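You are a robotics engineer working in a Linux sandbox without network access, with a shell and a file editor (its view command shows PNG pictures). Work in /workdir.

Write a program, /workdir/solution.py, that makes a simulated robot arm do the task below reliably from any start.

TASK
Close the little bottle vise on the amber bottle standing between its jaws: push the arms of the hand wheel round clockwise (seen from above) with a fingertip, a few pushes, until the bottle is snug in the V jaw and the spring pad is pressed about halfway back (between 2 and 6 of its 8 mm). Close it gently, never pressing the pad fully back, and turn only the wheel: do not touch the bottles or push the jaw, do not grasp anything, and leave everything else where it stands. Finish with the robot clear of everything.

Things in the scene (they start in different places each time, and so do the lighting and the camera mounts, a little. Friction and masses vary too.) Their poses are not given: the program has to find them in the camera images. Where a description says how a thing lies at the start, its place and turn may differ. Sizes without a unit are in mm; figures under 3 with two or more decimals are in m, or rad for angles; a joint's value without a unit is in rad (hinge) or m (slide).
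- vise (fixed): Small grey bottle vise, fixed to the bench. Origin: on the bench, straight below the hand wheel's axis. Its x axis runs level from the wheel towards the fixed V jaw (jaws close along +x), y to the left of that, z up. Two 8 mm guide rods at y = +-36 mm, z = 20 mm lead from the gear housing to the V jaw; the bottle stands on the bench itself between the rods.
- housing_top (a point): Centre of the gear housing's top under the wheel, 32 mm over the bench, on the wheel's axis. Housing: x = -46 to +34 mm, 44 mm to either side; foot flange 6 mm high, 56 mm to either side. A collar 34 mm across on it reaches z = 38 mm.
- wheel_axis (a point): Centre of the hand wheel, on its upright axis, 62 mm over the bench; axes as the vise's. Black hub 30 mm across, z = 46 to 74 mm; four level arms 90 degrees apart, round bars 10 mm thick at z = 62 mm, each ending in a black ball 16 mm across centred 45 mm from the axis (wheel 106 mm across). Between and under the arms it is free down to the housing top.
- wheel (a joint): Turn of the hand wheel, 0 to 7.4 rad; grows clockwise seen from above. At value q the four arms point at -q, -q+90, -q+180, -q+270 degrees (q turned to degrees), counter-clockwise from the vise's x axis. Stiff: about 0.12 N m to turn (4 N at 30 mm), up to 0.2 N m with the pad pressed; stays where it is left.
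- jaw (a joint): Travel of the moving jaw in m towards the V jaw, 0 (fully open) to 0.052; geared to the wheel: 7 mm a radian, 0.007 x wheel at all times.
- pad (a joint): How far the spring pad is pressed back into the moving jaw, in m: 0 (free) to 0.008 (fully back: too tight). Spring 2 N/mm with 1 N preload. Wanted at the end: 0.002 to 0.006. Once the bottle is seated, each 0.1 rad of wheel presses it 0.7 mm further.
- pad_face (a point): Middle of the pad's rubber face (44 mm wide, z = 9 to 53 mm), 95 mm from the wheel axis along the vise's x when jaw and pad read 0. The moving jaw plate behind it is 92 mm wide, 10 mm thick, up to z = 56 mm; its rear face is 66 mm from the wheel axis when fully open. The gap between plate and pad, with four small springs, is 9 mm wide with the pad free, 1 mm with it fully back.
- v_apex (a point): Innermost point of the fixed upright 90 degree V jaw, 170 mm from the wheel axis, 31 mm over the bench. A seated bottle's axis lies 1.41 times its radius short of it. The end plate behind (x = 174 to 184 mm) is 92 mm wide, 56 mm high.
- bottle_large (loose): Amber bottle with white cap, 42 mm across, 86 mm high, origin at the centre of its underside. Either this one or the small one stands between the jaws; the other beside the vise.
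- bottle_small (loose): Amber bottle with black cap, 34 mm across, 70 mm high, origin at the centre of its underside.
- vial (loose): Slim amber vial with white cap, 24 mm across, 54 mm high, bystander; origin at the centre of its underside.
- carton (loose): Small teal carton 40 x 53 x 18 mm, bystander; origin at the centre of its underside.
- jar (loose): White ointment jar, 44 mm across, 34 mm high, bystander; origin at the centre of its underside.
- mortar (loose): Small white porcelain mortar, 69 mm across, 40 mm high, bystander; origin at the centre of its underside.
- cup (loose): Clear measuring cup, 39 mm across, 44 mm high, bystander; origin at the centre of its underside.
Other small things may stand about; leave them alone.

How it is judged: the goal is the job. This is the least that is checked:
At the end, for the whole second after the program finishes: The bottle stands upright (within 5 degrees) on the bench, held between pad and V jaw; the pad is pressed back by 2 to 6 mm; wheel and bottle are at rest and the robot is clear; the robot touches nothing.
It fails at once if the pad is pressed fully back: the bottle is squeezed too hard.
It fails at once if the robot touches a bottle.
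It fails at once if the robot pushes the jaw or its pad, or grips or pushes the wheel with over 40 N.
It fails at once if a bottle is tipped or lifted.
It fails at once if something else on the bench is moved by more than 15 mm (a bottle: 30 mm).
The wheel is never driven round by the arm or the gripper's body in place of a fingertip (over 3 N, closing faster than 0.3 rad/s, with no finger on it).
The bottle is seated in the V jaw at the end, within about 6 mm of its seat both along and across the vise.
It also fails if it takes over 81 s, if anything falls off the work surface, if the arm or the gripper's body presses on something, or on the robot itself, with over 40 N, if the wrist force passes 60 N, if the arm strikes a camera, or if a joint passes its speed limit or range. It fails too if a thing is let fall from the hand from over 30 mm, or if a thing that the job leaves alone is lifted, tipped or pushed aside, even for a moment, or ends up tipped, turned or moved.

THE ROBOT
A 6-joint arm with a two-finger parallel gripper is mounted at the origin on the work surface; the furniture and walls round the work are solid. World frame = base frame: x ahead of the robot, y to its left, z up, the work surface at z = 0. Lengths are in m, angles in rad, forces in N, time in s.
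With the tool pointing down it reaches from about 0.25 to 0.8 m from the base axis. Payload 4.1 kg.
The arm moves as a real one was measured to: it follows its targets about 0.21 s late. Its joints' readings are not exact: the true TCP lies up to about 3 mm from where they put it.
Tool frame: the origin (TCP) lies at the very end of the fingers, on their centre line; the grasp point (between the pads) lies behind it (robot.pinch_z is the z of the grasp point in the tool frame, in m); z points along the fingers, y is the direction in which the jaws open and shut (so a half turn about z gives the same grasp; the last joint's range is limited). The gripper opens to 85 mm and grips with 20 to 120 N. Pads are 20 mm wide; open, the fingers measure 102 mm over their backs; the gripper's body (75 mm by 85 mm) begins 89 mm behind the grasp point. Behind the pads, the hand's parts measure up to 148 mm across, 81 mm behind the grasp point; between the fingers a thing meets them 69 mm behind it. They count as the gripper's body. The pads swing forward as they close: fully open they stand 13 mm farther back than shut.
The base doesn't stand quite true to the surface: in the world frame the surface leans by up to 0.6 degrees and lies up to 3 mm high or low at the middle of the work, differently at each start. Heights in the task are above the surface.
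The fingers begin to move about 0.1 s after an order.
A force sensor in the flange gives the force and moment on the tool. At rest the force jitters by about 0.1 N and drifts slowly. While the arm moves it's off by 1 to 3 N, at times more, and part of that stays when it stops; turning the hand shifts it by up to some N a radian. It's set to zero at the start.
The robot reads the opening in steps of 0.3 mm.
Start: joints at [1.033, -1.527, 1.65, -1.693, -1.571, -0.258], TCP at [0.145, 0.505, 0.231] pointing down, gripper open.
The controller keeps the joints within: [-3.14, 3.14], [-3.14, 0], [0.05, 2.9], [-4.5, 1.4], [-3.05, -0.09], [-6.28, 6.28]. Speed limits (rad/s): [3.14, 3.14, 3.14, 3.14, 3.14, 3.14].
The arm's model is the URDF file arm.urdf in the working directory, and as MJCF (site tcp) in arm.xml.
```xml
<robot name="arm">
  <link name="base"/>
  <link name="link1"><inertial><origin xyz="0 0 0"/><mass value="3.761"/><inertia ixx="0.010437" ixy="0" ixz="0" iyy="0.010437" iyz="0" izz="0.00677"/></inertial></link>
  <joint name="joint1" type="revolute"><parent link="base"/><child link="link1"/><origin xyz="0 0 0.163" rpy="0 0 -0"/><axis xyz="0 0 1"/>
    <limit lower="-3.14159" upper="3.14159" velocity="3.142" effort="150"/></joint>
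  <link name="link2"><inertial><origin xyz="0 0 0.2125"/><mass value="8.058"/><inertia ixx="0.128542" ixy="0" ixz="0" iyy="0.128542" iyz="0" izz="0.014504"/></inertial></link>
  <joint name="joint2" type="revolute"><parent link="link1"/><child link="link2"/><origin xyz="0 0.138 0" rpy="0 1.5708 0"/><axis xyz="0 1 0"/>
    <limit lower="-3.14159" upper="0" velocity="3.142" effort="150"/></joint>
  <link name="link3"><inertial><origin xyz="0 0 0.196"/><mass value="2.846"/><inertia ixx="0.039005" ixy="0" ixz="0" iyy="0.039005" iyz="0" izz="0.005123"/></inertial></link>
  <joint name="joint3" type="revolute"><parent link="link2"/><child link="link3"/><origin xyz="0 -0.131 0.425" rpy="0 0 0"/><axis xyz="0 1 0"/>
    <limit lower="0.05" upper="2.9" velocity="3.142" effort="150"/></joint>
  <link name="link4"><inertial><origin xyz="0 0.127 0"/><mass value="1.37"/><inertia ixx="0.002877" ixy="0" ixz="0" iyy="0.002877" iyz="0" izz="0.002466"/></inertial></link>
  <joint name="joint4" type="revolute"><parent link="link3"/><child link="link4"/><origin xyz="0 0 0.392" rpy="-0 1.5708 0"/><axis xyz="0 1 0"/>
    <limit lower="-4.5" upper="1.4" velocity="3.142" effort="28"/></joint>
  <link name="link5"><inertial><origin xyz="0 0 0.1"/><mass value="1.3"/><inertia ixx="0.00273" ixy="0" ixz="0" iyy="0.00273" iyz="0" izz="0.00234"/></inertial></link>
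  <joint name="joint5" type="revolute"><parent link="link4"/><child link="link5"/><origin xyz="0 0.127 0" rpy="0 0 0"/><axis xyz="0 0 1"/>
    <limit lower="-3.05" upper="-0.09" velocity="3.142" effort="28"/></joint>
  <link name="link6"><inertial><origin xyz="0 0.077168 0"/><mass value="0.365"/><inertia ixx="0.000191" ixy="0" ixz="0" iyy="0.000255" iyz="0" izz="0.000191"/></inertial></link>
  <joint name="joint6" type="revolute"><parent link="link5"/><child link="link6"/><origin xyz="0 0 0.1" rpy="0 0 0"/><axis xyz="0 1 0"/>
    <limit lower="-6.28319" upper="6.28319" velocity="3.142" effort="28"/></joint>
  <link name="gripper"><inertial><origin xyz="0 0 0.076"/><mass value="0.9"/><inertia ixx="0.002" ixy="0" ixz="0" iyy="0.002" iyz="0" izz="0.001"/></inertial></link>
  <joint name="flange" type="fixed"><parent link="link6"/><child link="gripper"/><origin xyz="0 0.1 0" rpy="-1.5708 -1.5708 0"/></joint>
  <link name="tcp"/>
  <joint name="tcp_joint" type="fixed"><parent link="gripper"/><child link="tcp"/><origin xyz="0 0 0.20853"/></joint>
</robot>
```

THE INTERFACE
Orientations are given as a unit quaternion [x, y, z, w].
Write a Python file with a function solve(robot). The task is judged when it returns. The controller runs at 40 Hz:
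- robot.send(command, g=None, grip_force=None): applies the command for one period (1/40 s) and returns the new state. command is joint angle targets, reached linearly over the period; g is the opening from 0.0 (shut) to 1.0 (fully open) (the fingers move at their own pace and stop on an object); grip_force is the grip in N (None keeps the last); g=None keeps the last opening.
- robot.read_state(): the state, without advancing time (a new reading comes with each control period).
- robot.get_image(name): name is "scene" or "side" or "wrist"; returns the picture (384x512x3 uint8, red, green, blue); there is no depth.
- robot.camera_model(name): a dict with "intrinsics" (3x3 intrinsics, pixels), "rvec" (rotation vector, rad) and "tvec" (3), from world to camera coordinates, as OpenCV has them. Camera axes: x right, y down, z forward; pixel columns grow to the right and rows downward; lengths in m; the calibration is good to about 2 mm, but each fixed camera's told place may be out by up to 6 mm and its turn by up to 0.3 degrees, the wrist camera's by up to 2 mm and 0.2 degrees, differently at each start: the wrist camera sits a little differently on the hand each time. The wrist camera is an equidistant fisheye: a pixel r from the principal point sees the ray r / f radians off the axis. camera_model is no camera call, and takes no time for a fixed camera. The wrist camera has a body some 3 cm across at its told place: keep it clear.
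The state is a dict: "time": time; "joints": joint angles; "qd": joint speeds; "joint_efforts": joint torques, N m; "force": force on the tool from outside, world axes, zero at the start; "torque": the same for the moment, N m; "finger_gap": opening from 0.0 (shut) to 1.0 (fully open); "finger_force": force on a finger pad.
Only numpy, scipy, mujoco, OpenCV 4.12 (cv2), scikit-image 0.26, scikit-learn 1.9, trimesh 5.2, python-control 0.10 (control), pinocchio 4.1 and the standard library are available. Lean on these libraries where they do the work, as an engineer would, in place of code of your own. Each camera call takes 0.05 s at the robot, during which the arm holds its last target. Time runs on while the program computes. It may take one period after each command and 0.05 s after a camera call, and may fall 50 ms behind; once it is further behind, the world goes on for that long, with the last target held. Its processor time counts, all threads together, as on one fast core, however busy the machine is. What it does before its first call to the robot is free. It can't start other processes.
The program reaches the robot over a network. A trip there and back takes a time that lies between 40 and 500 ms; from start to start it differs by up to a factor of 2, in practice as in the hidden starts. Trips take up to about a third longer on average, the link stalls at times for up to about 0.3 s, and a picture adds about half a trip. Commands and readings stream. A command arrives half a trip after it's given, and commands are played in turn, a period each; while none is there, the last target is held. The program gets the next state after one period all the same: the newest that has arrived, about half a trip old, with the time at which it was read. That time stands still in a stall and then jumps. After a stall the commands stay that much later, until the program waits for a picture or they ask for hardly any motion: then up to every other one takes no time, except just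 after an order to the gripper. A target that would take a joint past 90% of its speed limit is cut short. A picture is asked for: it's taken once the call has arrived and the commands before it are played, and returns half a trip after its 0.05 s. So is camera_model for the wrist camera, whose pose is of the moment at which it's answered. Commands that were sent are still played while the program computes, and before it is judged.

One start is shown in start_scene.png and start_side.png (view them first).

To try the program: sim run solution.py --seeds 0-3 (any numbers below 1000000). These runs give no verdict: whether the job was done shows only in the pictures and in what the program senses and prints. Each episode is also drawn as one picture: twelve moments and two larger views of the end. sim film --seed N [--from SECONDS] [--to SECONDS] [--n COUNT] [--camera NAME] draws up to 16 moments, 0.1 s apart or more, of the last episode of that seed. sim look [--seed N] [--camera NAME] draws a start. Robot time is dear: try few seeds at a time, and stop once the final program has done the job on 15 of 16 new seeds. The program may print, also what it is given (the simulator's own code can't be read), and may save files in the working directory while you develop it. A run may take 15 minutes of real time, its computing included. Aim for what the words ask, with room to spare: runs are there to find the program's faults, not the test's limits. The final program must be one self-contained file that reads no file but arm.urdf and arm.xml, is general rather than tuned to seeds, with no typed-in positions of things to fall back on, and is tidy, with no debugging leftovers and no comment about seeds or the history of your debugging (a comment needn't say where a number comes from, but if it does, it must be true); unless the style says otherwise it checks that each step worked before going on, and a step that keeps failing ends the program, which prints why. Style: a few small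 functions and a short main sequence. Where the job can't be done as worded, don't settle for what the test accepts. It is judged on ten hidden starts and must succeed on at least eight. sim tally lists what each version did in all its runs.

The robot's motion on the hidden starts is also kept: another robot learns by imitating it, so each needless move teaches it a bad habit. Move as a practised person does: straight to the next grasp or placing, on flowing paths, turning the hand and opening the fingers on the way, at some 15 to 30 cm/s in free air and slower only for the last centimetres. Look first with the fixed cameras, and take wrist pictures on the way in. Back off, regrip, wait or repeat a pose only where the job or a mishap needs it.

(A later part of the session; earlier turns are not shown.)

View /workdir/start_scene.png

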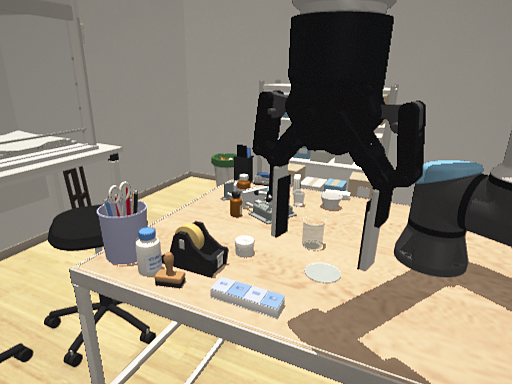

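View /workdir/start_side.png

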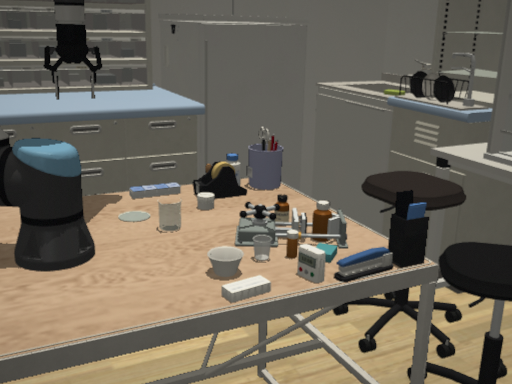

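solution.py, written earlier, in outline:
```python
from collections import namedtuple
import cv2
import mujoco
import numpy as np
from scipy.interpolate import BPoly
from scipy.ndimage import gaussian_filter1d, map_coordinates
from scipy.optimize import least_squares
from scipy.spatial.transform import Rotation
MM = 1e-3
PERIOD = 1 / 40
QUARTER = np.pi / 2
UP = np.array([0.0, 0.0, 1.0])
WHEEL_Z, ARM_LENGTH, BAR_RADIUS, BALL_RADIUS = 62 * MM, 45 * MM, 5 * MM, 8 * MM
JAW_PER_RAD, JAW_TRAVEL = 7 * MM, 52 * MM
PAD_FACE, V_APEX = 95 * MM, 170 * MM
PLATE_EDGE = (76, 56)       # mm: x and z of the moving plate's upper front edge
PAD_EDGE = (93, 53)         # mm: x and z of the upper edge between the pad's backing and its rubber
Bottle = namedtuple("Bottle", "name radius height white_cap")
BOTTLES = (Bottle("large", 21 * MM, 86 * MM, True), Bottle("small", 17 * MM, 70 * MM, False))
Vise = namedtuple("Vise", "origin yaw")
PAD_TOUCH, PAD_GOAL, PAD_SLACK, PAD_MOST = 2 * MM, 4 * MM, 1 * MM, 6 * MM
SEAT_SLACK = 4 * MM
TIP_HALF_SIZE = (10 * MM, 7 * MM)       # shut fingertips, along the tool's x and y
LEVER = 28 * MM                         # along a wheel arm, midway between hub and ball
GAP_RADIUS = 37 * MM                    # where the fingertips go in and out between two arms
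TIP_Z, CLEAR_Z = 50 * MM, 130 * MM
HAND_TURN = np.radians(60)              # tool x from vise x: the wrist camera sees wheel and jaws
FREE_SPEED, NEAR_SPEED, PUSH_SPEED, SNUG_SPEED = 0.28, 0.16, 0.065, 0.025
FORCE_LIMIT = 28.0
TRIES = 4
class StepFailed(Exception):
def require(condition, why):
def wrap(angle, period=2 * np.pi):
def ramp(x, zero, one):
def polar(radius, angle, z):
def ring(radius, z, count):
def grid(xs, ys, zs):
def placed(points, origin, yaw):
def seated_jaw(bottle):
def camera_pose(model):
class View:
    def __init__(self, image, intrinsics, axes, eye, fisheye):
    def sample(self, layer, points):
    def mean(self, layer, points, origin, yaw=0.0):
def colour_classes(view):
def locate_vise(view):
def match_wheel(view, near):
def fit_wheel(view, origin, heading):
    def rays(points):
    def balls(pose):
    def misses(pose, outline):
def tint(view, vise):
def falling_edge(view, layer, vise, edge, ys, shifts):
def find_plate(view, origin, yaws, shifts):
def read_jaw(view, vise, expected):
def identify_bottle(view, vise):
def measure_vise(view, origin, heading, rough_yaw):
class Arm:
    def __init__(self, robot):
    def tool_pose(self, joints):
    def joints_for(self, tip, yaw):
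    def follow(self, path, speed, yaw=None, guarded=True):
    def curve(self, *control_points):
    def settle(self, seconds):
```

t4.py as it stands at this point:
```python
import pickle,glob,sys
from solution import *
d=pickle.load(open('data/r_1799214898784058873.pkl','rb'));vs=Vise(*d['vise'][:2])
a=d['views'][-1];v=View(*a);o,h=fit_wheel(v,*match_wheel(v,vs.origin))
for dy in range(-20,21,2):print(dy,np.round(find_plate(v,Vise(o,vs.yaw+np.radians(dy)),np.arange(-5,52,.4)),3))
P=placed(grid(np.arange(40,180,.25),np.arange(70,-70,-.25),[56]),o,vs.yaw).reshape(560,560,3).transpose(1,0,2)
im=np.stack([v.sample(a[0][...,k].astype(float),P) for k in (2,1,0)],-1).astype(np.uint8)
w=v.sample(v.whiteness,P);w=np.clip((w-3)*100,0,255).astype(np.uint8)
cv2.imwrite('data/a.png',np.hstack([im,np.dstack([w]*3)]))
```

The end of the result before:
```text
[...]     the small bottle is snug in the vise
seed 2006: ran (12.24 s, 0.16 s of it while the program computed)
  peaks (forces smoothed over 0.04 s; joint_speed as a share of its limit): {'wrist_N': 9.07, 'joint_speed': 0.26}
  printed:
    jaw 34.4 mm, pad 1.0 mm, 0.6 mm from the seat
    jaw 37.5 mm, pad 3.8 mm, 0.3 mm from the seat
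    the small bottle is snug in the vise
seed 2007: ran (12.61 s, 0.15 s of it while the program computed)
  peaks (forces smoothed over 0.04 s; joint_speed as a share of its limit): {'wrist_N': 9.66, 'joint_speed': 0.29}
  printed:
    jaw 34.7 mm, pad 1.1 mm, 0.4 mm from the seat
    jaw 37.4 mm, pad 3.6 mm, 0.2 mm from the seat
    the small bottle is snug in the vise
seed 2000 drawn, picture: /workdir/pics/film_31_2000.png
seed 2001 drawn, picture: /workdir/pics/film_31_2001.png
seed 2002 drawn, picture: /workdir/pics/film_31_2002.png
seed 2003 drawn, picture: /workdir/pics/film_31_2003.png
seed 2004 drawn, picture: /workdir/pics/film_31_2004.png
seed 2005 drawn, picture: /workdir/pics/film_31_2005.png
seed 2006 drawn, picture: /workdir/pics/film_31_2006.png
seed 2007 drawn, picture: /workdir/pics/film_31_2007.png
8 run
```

```bash
cd /workdir; sim run solution.py --seeds 2008-2015; sim film --seed 2005 --from 3.5 --to 12.6 --n 16 --camera wrist; sim tally
```

View /workdir/pics/film_31_2005.png

```text
seed 2008: ran (12.41 s, 0.09 s of it while the program computed)
  peaks (forces smoothed over 0.04 s; joint_speed as a share of its limit): {'wrist_N': 9.95, 'joint_speed': 0.23}
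  printed:
    jaw 34.0 mm, pad 1.3 mm, 1.3 mm from the seat
    jaw 36.6 mm, pad 3.6 mm, 1.0 mm from the seat
    the small bottle is snug in the vise
seed 2009: ran (12.42 s, 0.11 s of it while the program computed)
  peaks (forces smoothed over 0.04 s; joint_speed as a share of its limit): {'wrist_N': 10.15, 'joint_speed': 0.25}
  printed:
    jaw 35.1 mm, pad 1.5 mm, 0.4 mm from the seat
    jaw 37.6 mm, pad 3.8 mm, 0.2 mm from the seat
    the small bottle is snug in the vise
seed 2010: ran (10.97 s, 0.07 s of it while the program computed)
  peaks (forces smoothed over 0.04 s; joint_speed as a share of its limit): {'wrist_N': 9.56, 'joint_speed': 0.24}
  printed:
    jaw 25.8 mm, pad 1.2 mm, -0.3 mm from the seat
    jaw 28.2 mm, pad 3.4 mm, -0.5 mm from the seat
    the large bottle is snug in the vise
seed 2011: ran (11.74 s, 0.11 s of it while the program computed)
  peaks (forces smoothed over 0.04 s; joint_speed as a share of its limit): {'wrist_N': 8.93, 'joint_speed': 0.25}
  printed:
    jaw 24.2 mm, pad 0.6 mm, 0.7 mm from the seat
    jaw 27.3 mm, pad 3.5 mm, 0.5 mm from the seat
    the large bottle is snug in the vise
seed 2012: ran (11.78 s, 0.08 s of it while the program computed)
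  peaks (forces smoothed over 0.04 s; joint_speed as a share of its limit): {'wrist_N': 9.47, 'joint_speed': 0.26}
  printed:
    jaw 26.3 mm, pad 1.5 mm, -0.5 mm from the seat
    jaw 28.5 mm, pad 3.4 mm, -0.8 mm from the seat
    the large bottle is snug in the vise
seed 2013: ran (11.52 s, 0.09 s of it while the program computed)
  peaks (forces smoothed over 0.04 s; joint_speed as a share of its limit): {'wrist_N': 8.62, 'joint_speed': 0.28}
  printed:
    jaw 25.0 mm, pad 0.7 mm, 0.0 mm from the seat
    jaw 27.9 mm, pad 3.4 mm, -0.2 mm from the seat
    the large bottle is snug in the vise
seed 2014: ran (11.11 s, 0.1 s of it while the program computed)
  peaks (forces smoothed over 0.04 s; joint_speed as a share of its limit): {'wrist_N': 8.96, 'joint_speed': 0.25}
  printed:
    jaw 25.7 mm, pad 1.0 mm, -0.4 mm from the seat
    jaw 28.3 mm, pad 3.4 mm, -0.6 mm from the seat
    the large bottle is snug in the vise
seed 2015: ran (12.84 s, 0.17 s of it while the program computed)
  peaks (forces smoothed over 0.04 s; joint_speed as a share of its limit): {'wrist_N': 9.91, 'joint_speed': 0.32}
  printed:
    jaw 35.4 mm, pad 2.0 mm, 0.6 mm from the seat
    jaw 37.4 mm, pad 3.8 mm, 0.4 mm from the seat
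    the small bottle is snug in the vise
seed 2008 drawn, picture: /workdir/pics/film_39_2008.png
seed 2009 drawn, picture: /workdir/pics/film_39_2009.png
seed 2010 drawn, picture: /workdir/pics/film_39_2010.png
seed 2011 drawn, picture: /workdir/pics/film_39_2011.png
seed 2012 drawn, picture: /workdir/pics/film_39_2012.png
seed 2013 drawn, picture: /workdir/pics/film_39_2013.png
seed 2014 drawn, picture: /workdir/pics/film_39_2014.png
seed 2015 drawn, picture: /workdir/pics/film_39_2015.png
8 run
picture: /workdir/pics/part_0_2005.png
version 1, probe0.py: 1 runs, on seeds 0; peak wrist force 0 N, highest fall 0 mm, largest shift of a thing to be left alone 0 mm
version 2, probe1.py: 6 runs, on seeds 4-9; peak wrist force 2 N, highest fall 0 mm, largest shift of a thing to be left alone 0 mm
version 3, dev.py: 2 runs, on seeds 0-1; peak wrist force 8 N, highest fall 0 mm, largest shift of a thing to be left alone 5 mm
version 4, dev.py: 6 runs, on seeds 1-3,10-12; peak wrist force 22 N, highest fall 0 mm, largest shift of a thing to be left alone 15 mm
version 5, dev.py: 4 runs, on seeds 3,11,13-14; peak wrist force 10 N, highest fall 0 mm, largest shift of a thing to be left alone 13 mm
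version 6, dev.py: 4 runs, on seeds 111,156,168,199; peak wrist force 10 N, highest fall 0 mm, largest shift of a thing to be left alone 16 mm
version 7, solution.py as it stands: 16 runs, on seeds 2000-2015; peak wrist force 10 N, highest fall 0 mm, largest shift of a thing to be left alone 16 mm
```

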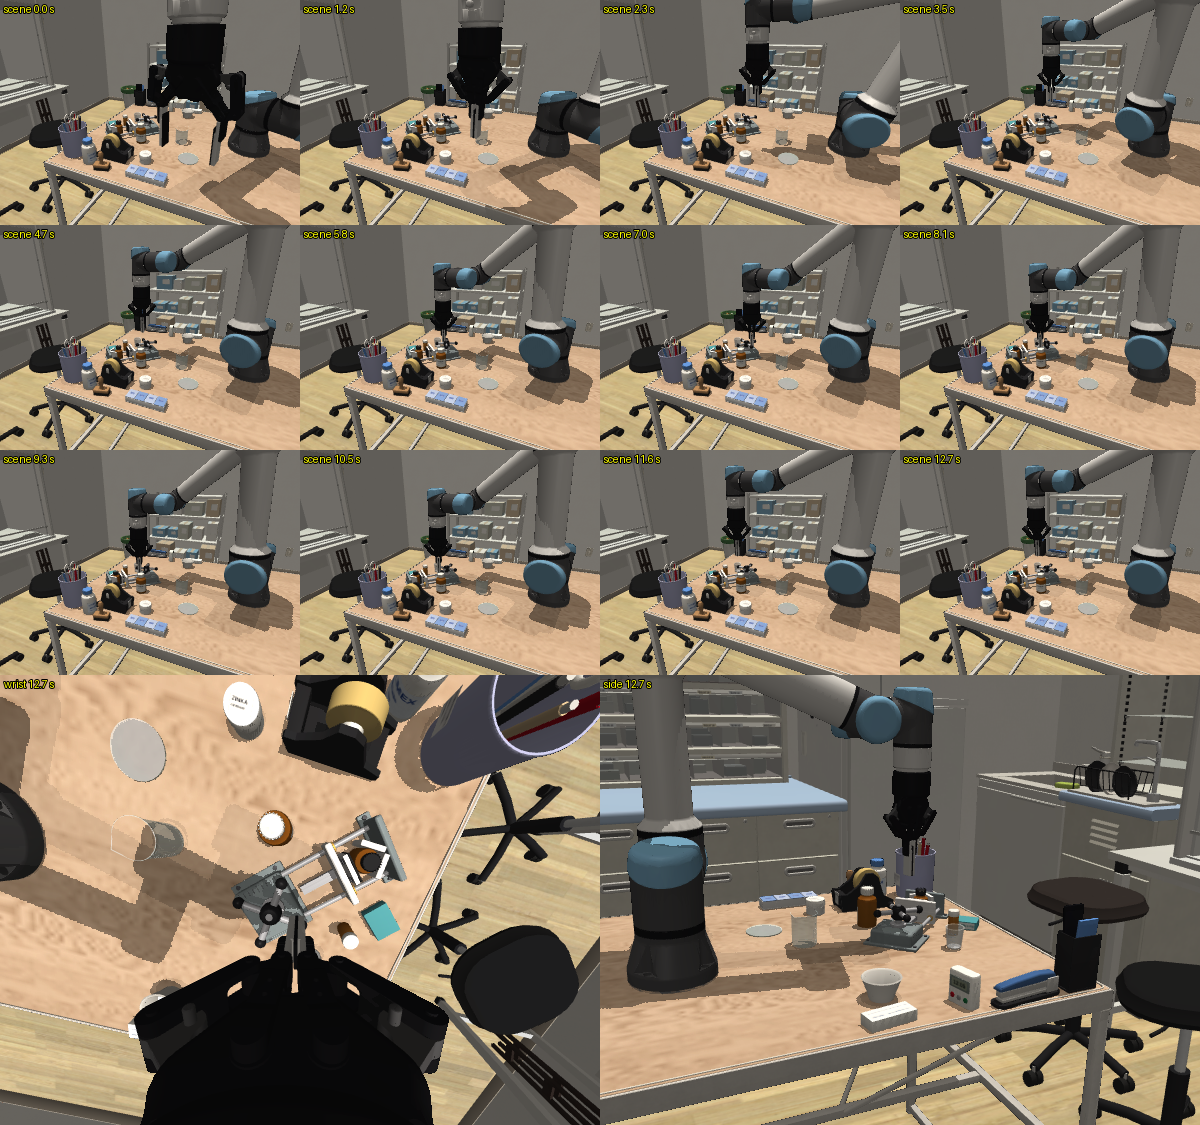

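```bash
cd /workdir; for s in $(seq 2000 2015); do sim film --seed $s --n 2 --camera side; done | awk '{print $2}' > data/f.txt; head -2 data/f.txt; python - <<'E'
import cv2,numpy as np,glob,pickle
fs=open('data/f.txt').read().split();print(cv2.imread(fs[0]).shape)
out=[]
for f in fs:
    im=cv2.imread(f);h,w=im.shape[:2]
    W=h*4//3;a,b=im[:,:W],im[:,W:2*W]
    c=lambda x:cv2.resize(cv2.cvtColor(x,cv2.COLOR_BGR2GRAY)[int(h*.33):int(h*.82),int(W*.22):int(W*.86)],(440,253),interpolation=cv2.INTER_CUBIC)
    out.append(np.dstack([c(b),c(b),c(a)]))
cv2.imwrite('data/a.png',np.vstack([np.hstack(out[i:i+4]) for i in range(0,16,4)]))
ims=[cv2.imread(glob.glob(f'pics/film_*_{s}.png')[0])[675+90:675+330,200:480] for s in range(2000,2016)]
cv2.imwrite('data/b.png',cv2.resize(np.vstack([np.hstack(ims[i:i+4]) for i in range(0,16,4)]),None,fx=1.6,fy=1.6,interpolation=cv2.INTER_CUBIC))
# where the clamped bottle started, in the recorded development runs
from solution import *
for f in sorted(glob.glob('data/r_*'))[1:]:
    d=pickle.load(open(f,'rb'));vs=Vise(*d['vise'][:2]);v=View(*d['views'][1]);b=identify_bottle(v,vs)
    w=tint(v,vs);loc=grid(np.arange(110,152,.5),np.arange(-16,17,.5),[0]);sp=placed(loc,*vs);r,h=b.radius/MM,b.height/MM
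    cap=np.r_[ring(.55*r,h,16),ring(.3*r,h,8)];t=v.level/np.median(v.level)
    s=v.mean(ramp(w,.35,.2)*(ramp(t,.6,1.1) if b.white_cap else ramp(t,.7,.4)),cap,sp)**3*v.mean(ramp(w,.45,.65),ring(.9*r,.72*h,32),sp)
    p=loc[s.argmax()]/MM;print(f[-12:],b.name,'to seat',round(np.hypot(170-1.414*r-p[0],p[1]),1))
E
```

View /workdir/data/a.png

View /workdir/data/b.png

```text
/workdir/pics/part_1_2000.png
/workdir/pics/part_2_2001.png
(450, 1200, 3)
26045296.pkl large to seat 6.3
21675807.pkl large to seat 8.3
34748768.pkl small to seat 15.2
84058873.pkl large to seat 11.9
94999327.pkl small to seat 13.0
26528524.pkl small to seat 17.0
23770871.pkl large to seat 6.0
49760517.pkl large to seat 8.8
12102772.pkl large to seat 5.9
41493162.pkl small to seat 15.8
91073602.pkl large to seat 6.3
23456704.pkl small to seat 10.0
64063807.pkl small to seat 18.6
77672639.pkl large to seat 8.4
70944945.pkl small to seat 16.5
```

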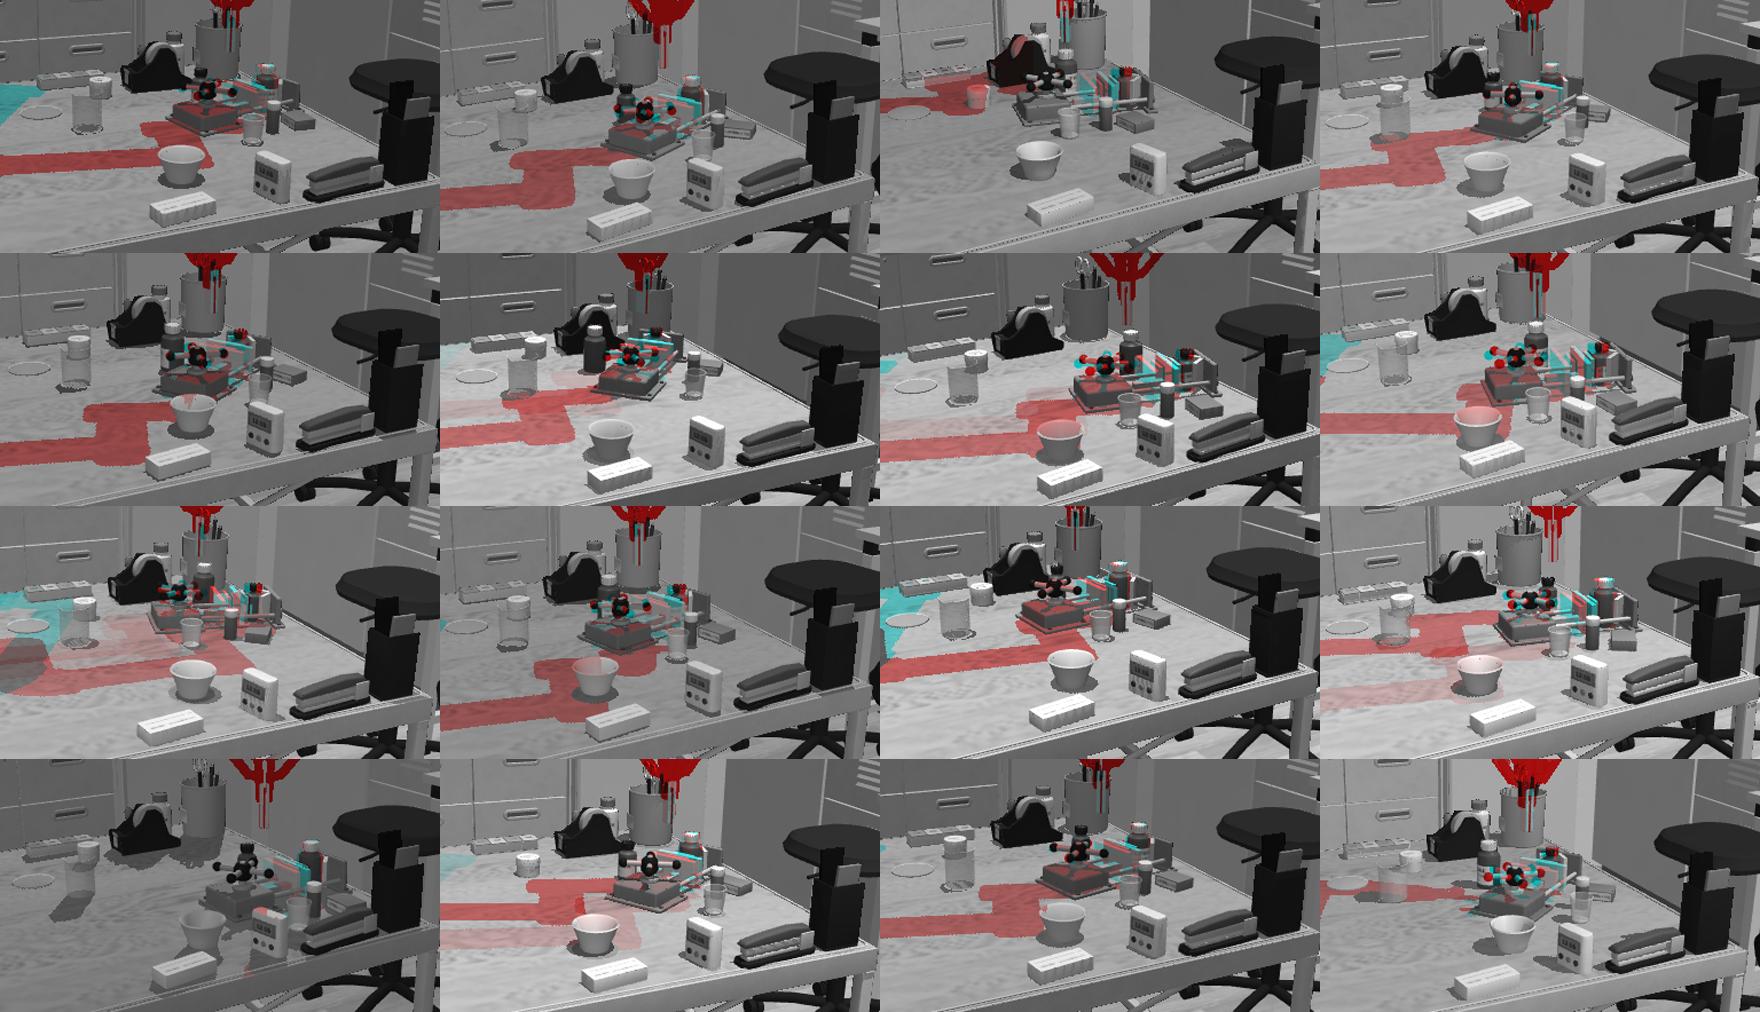

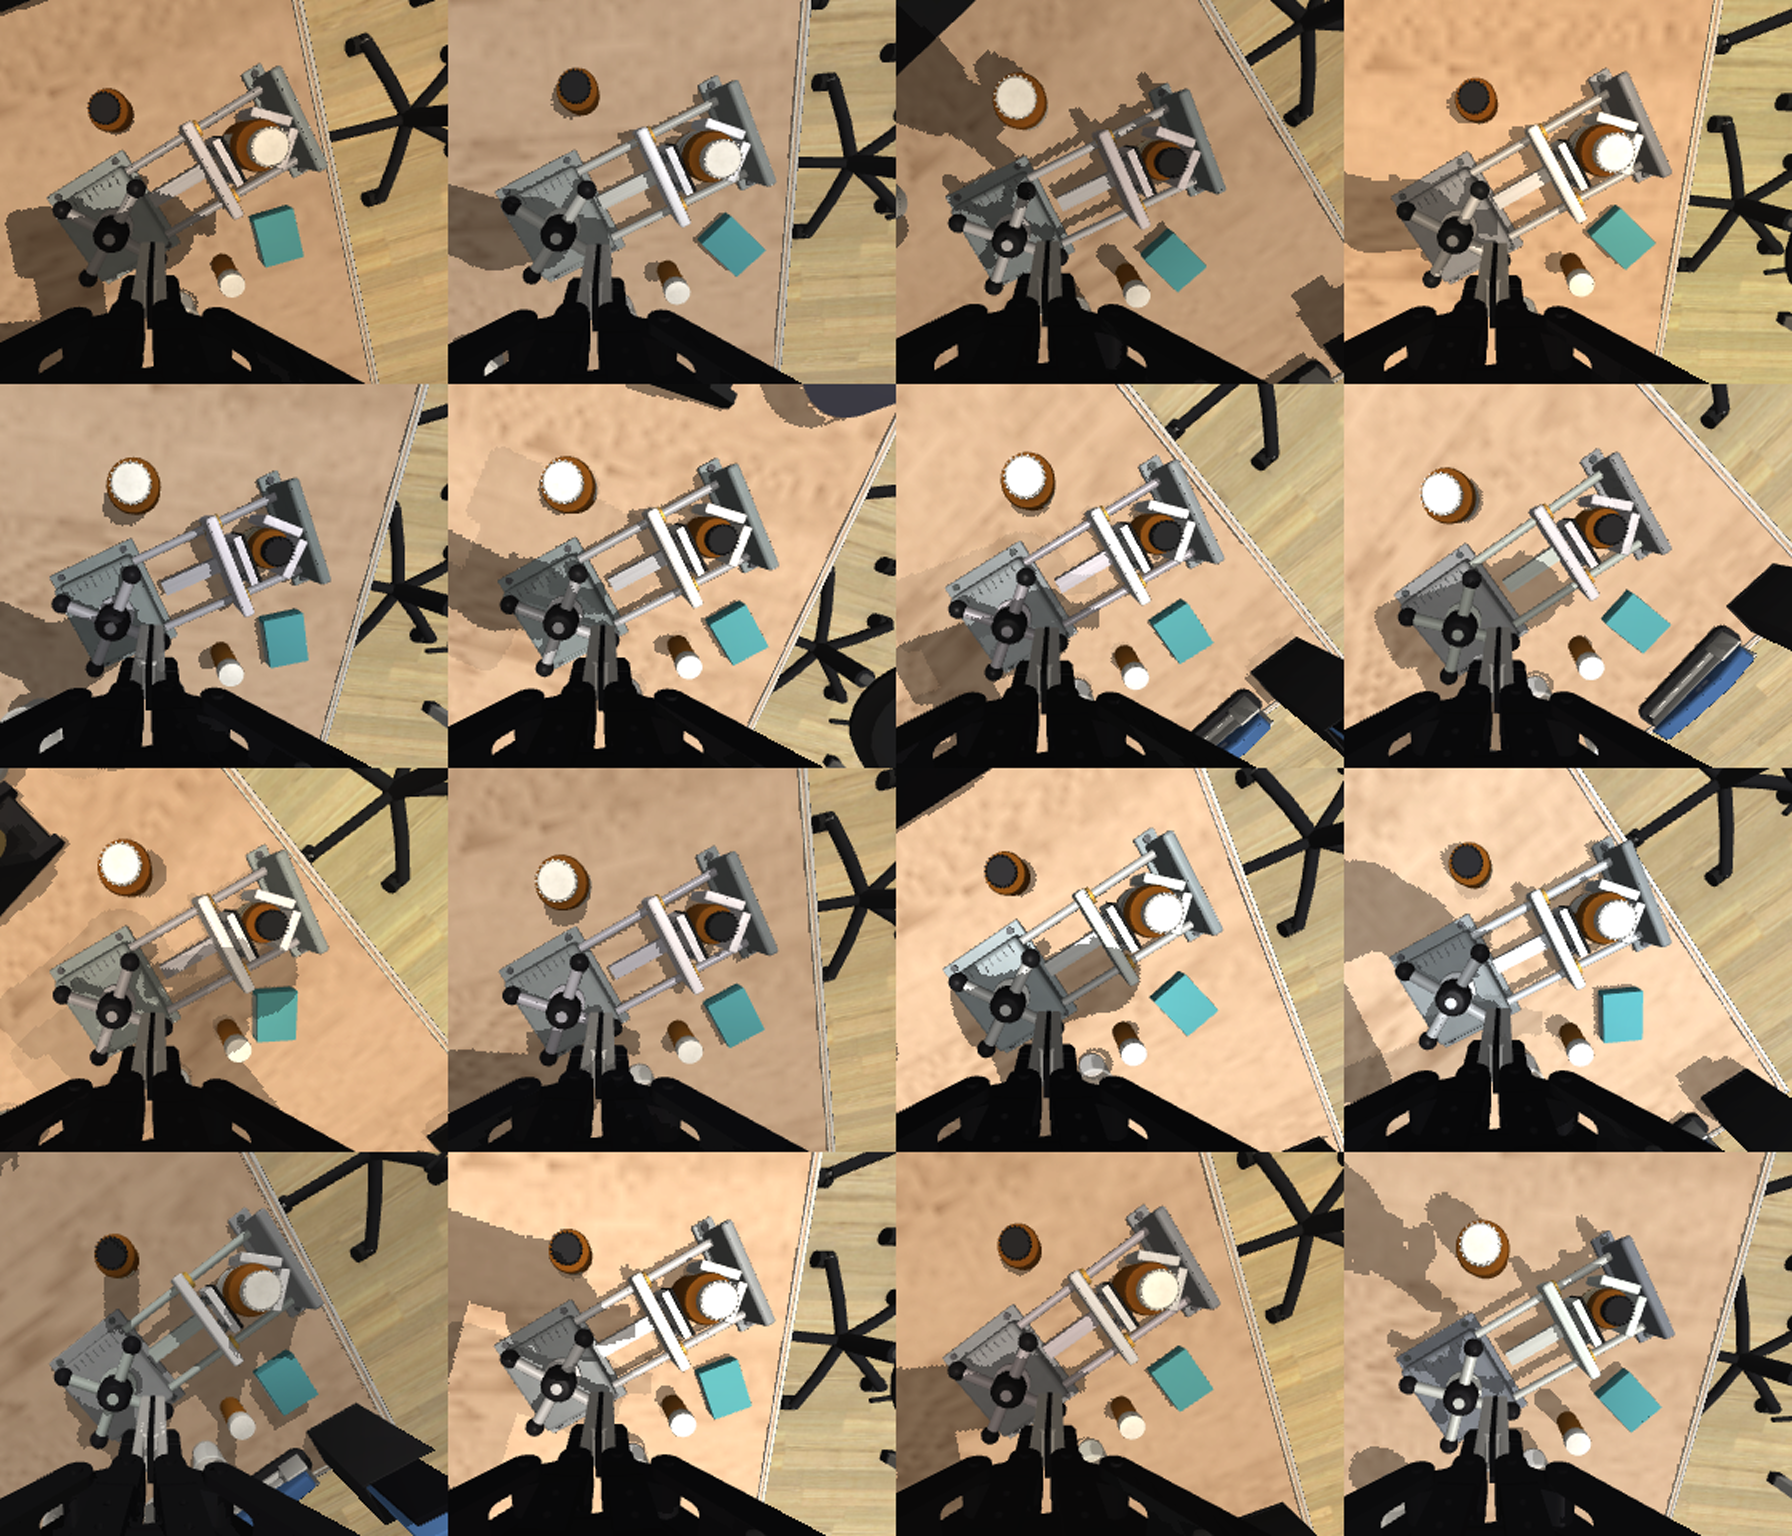

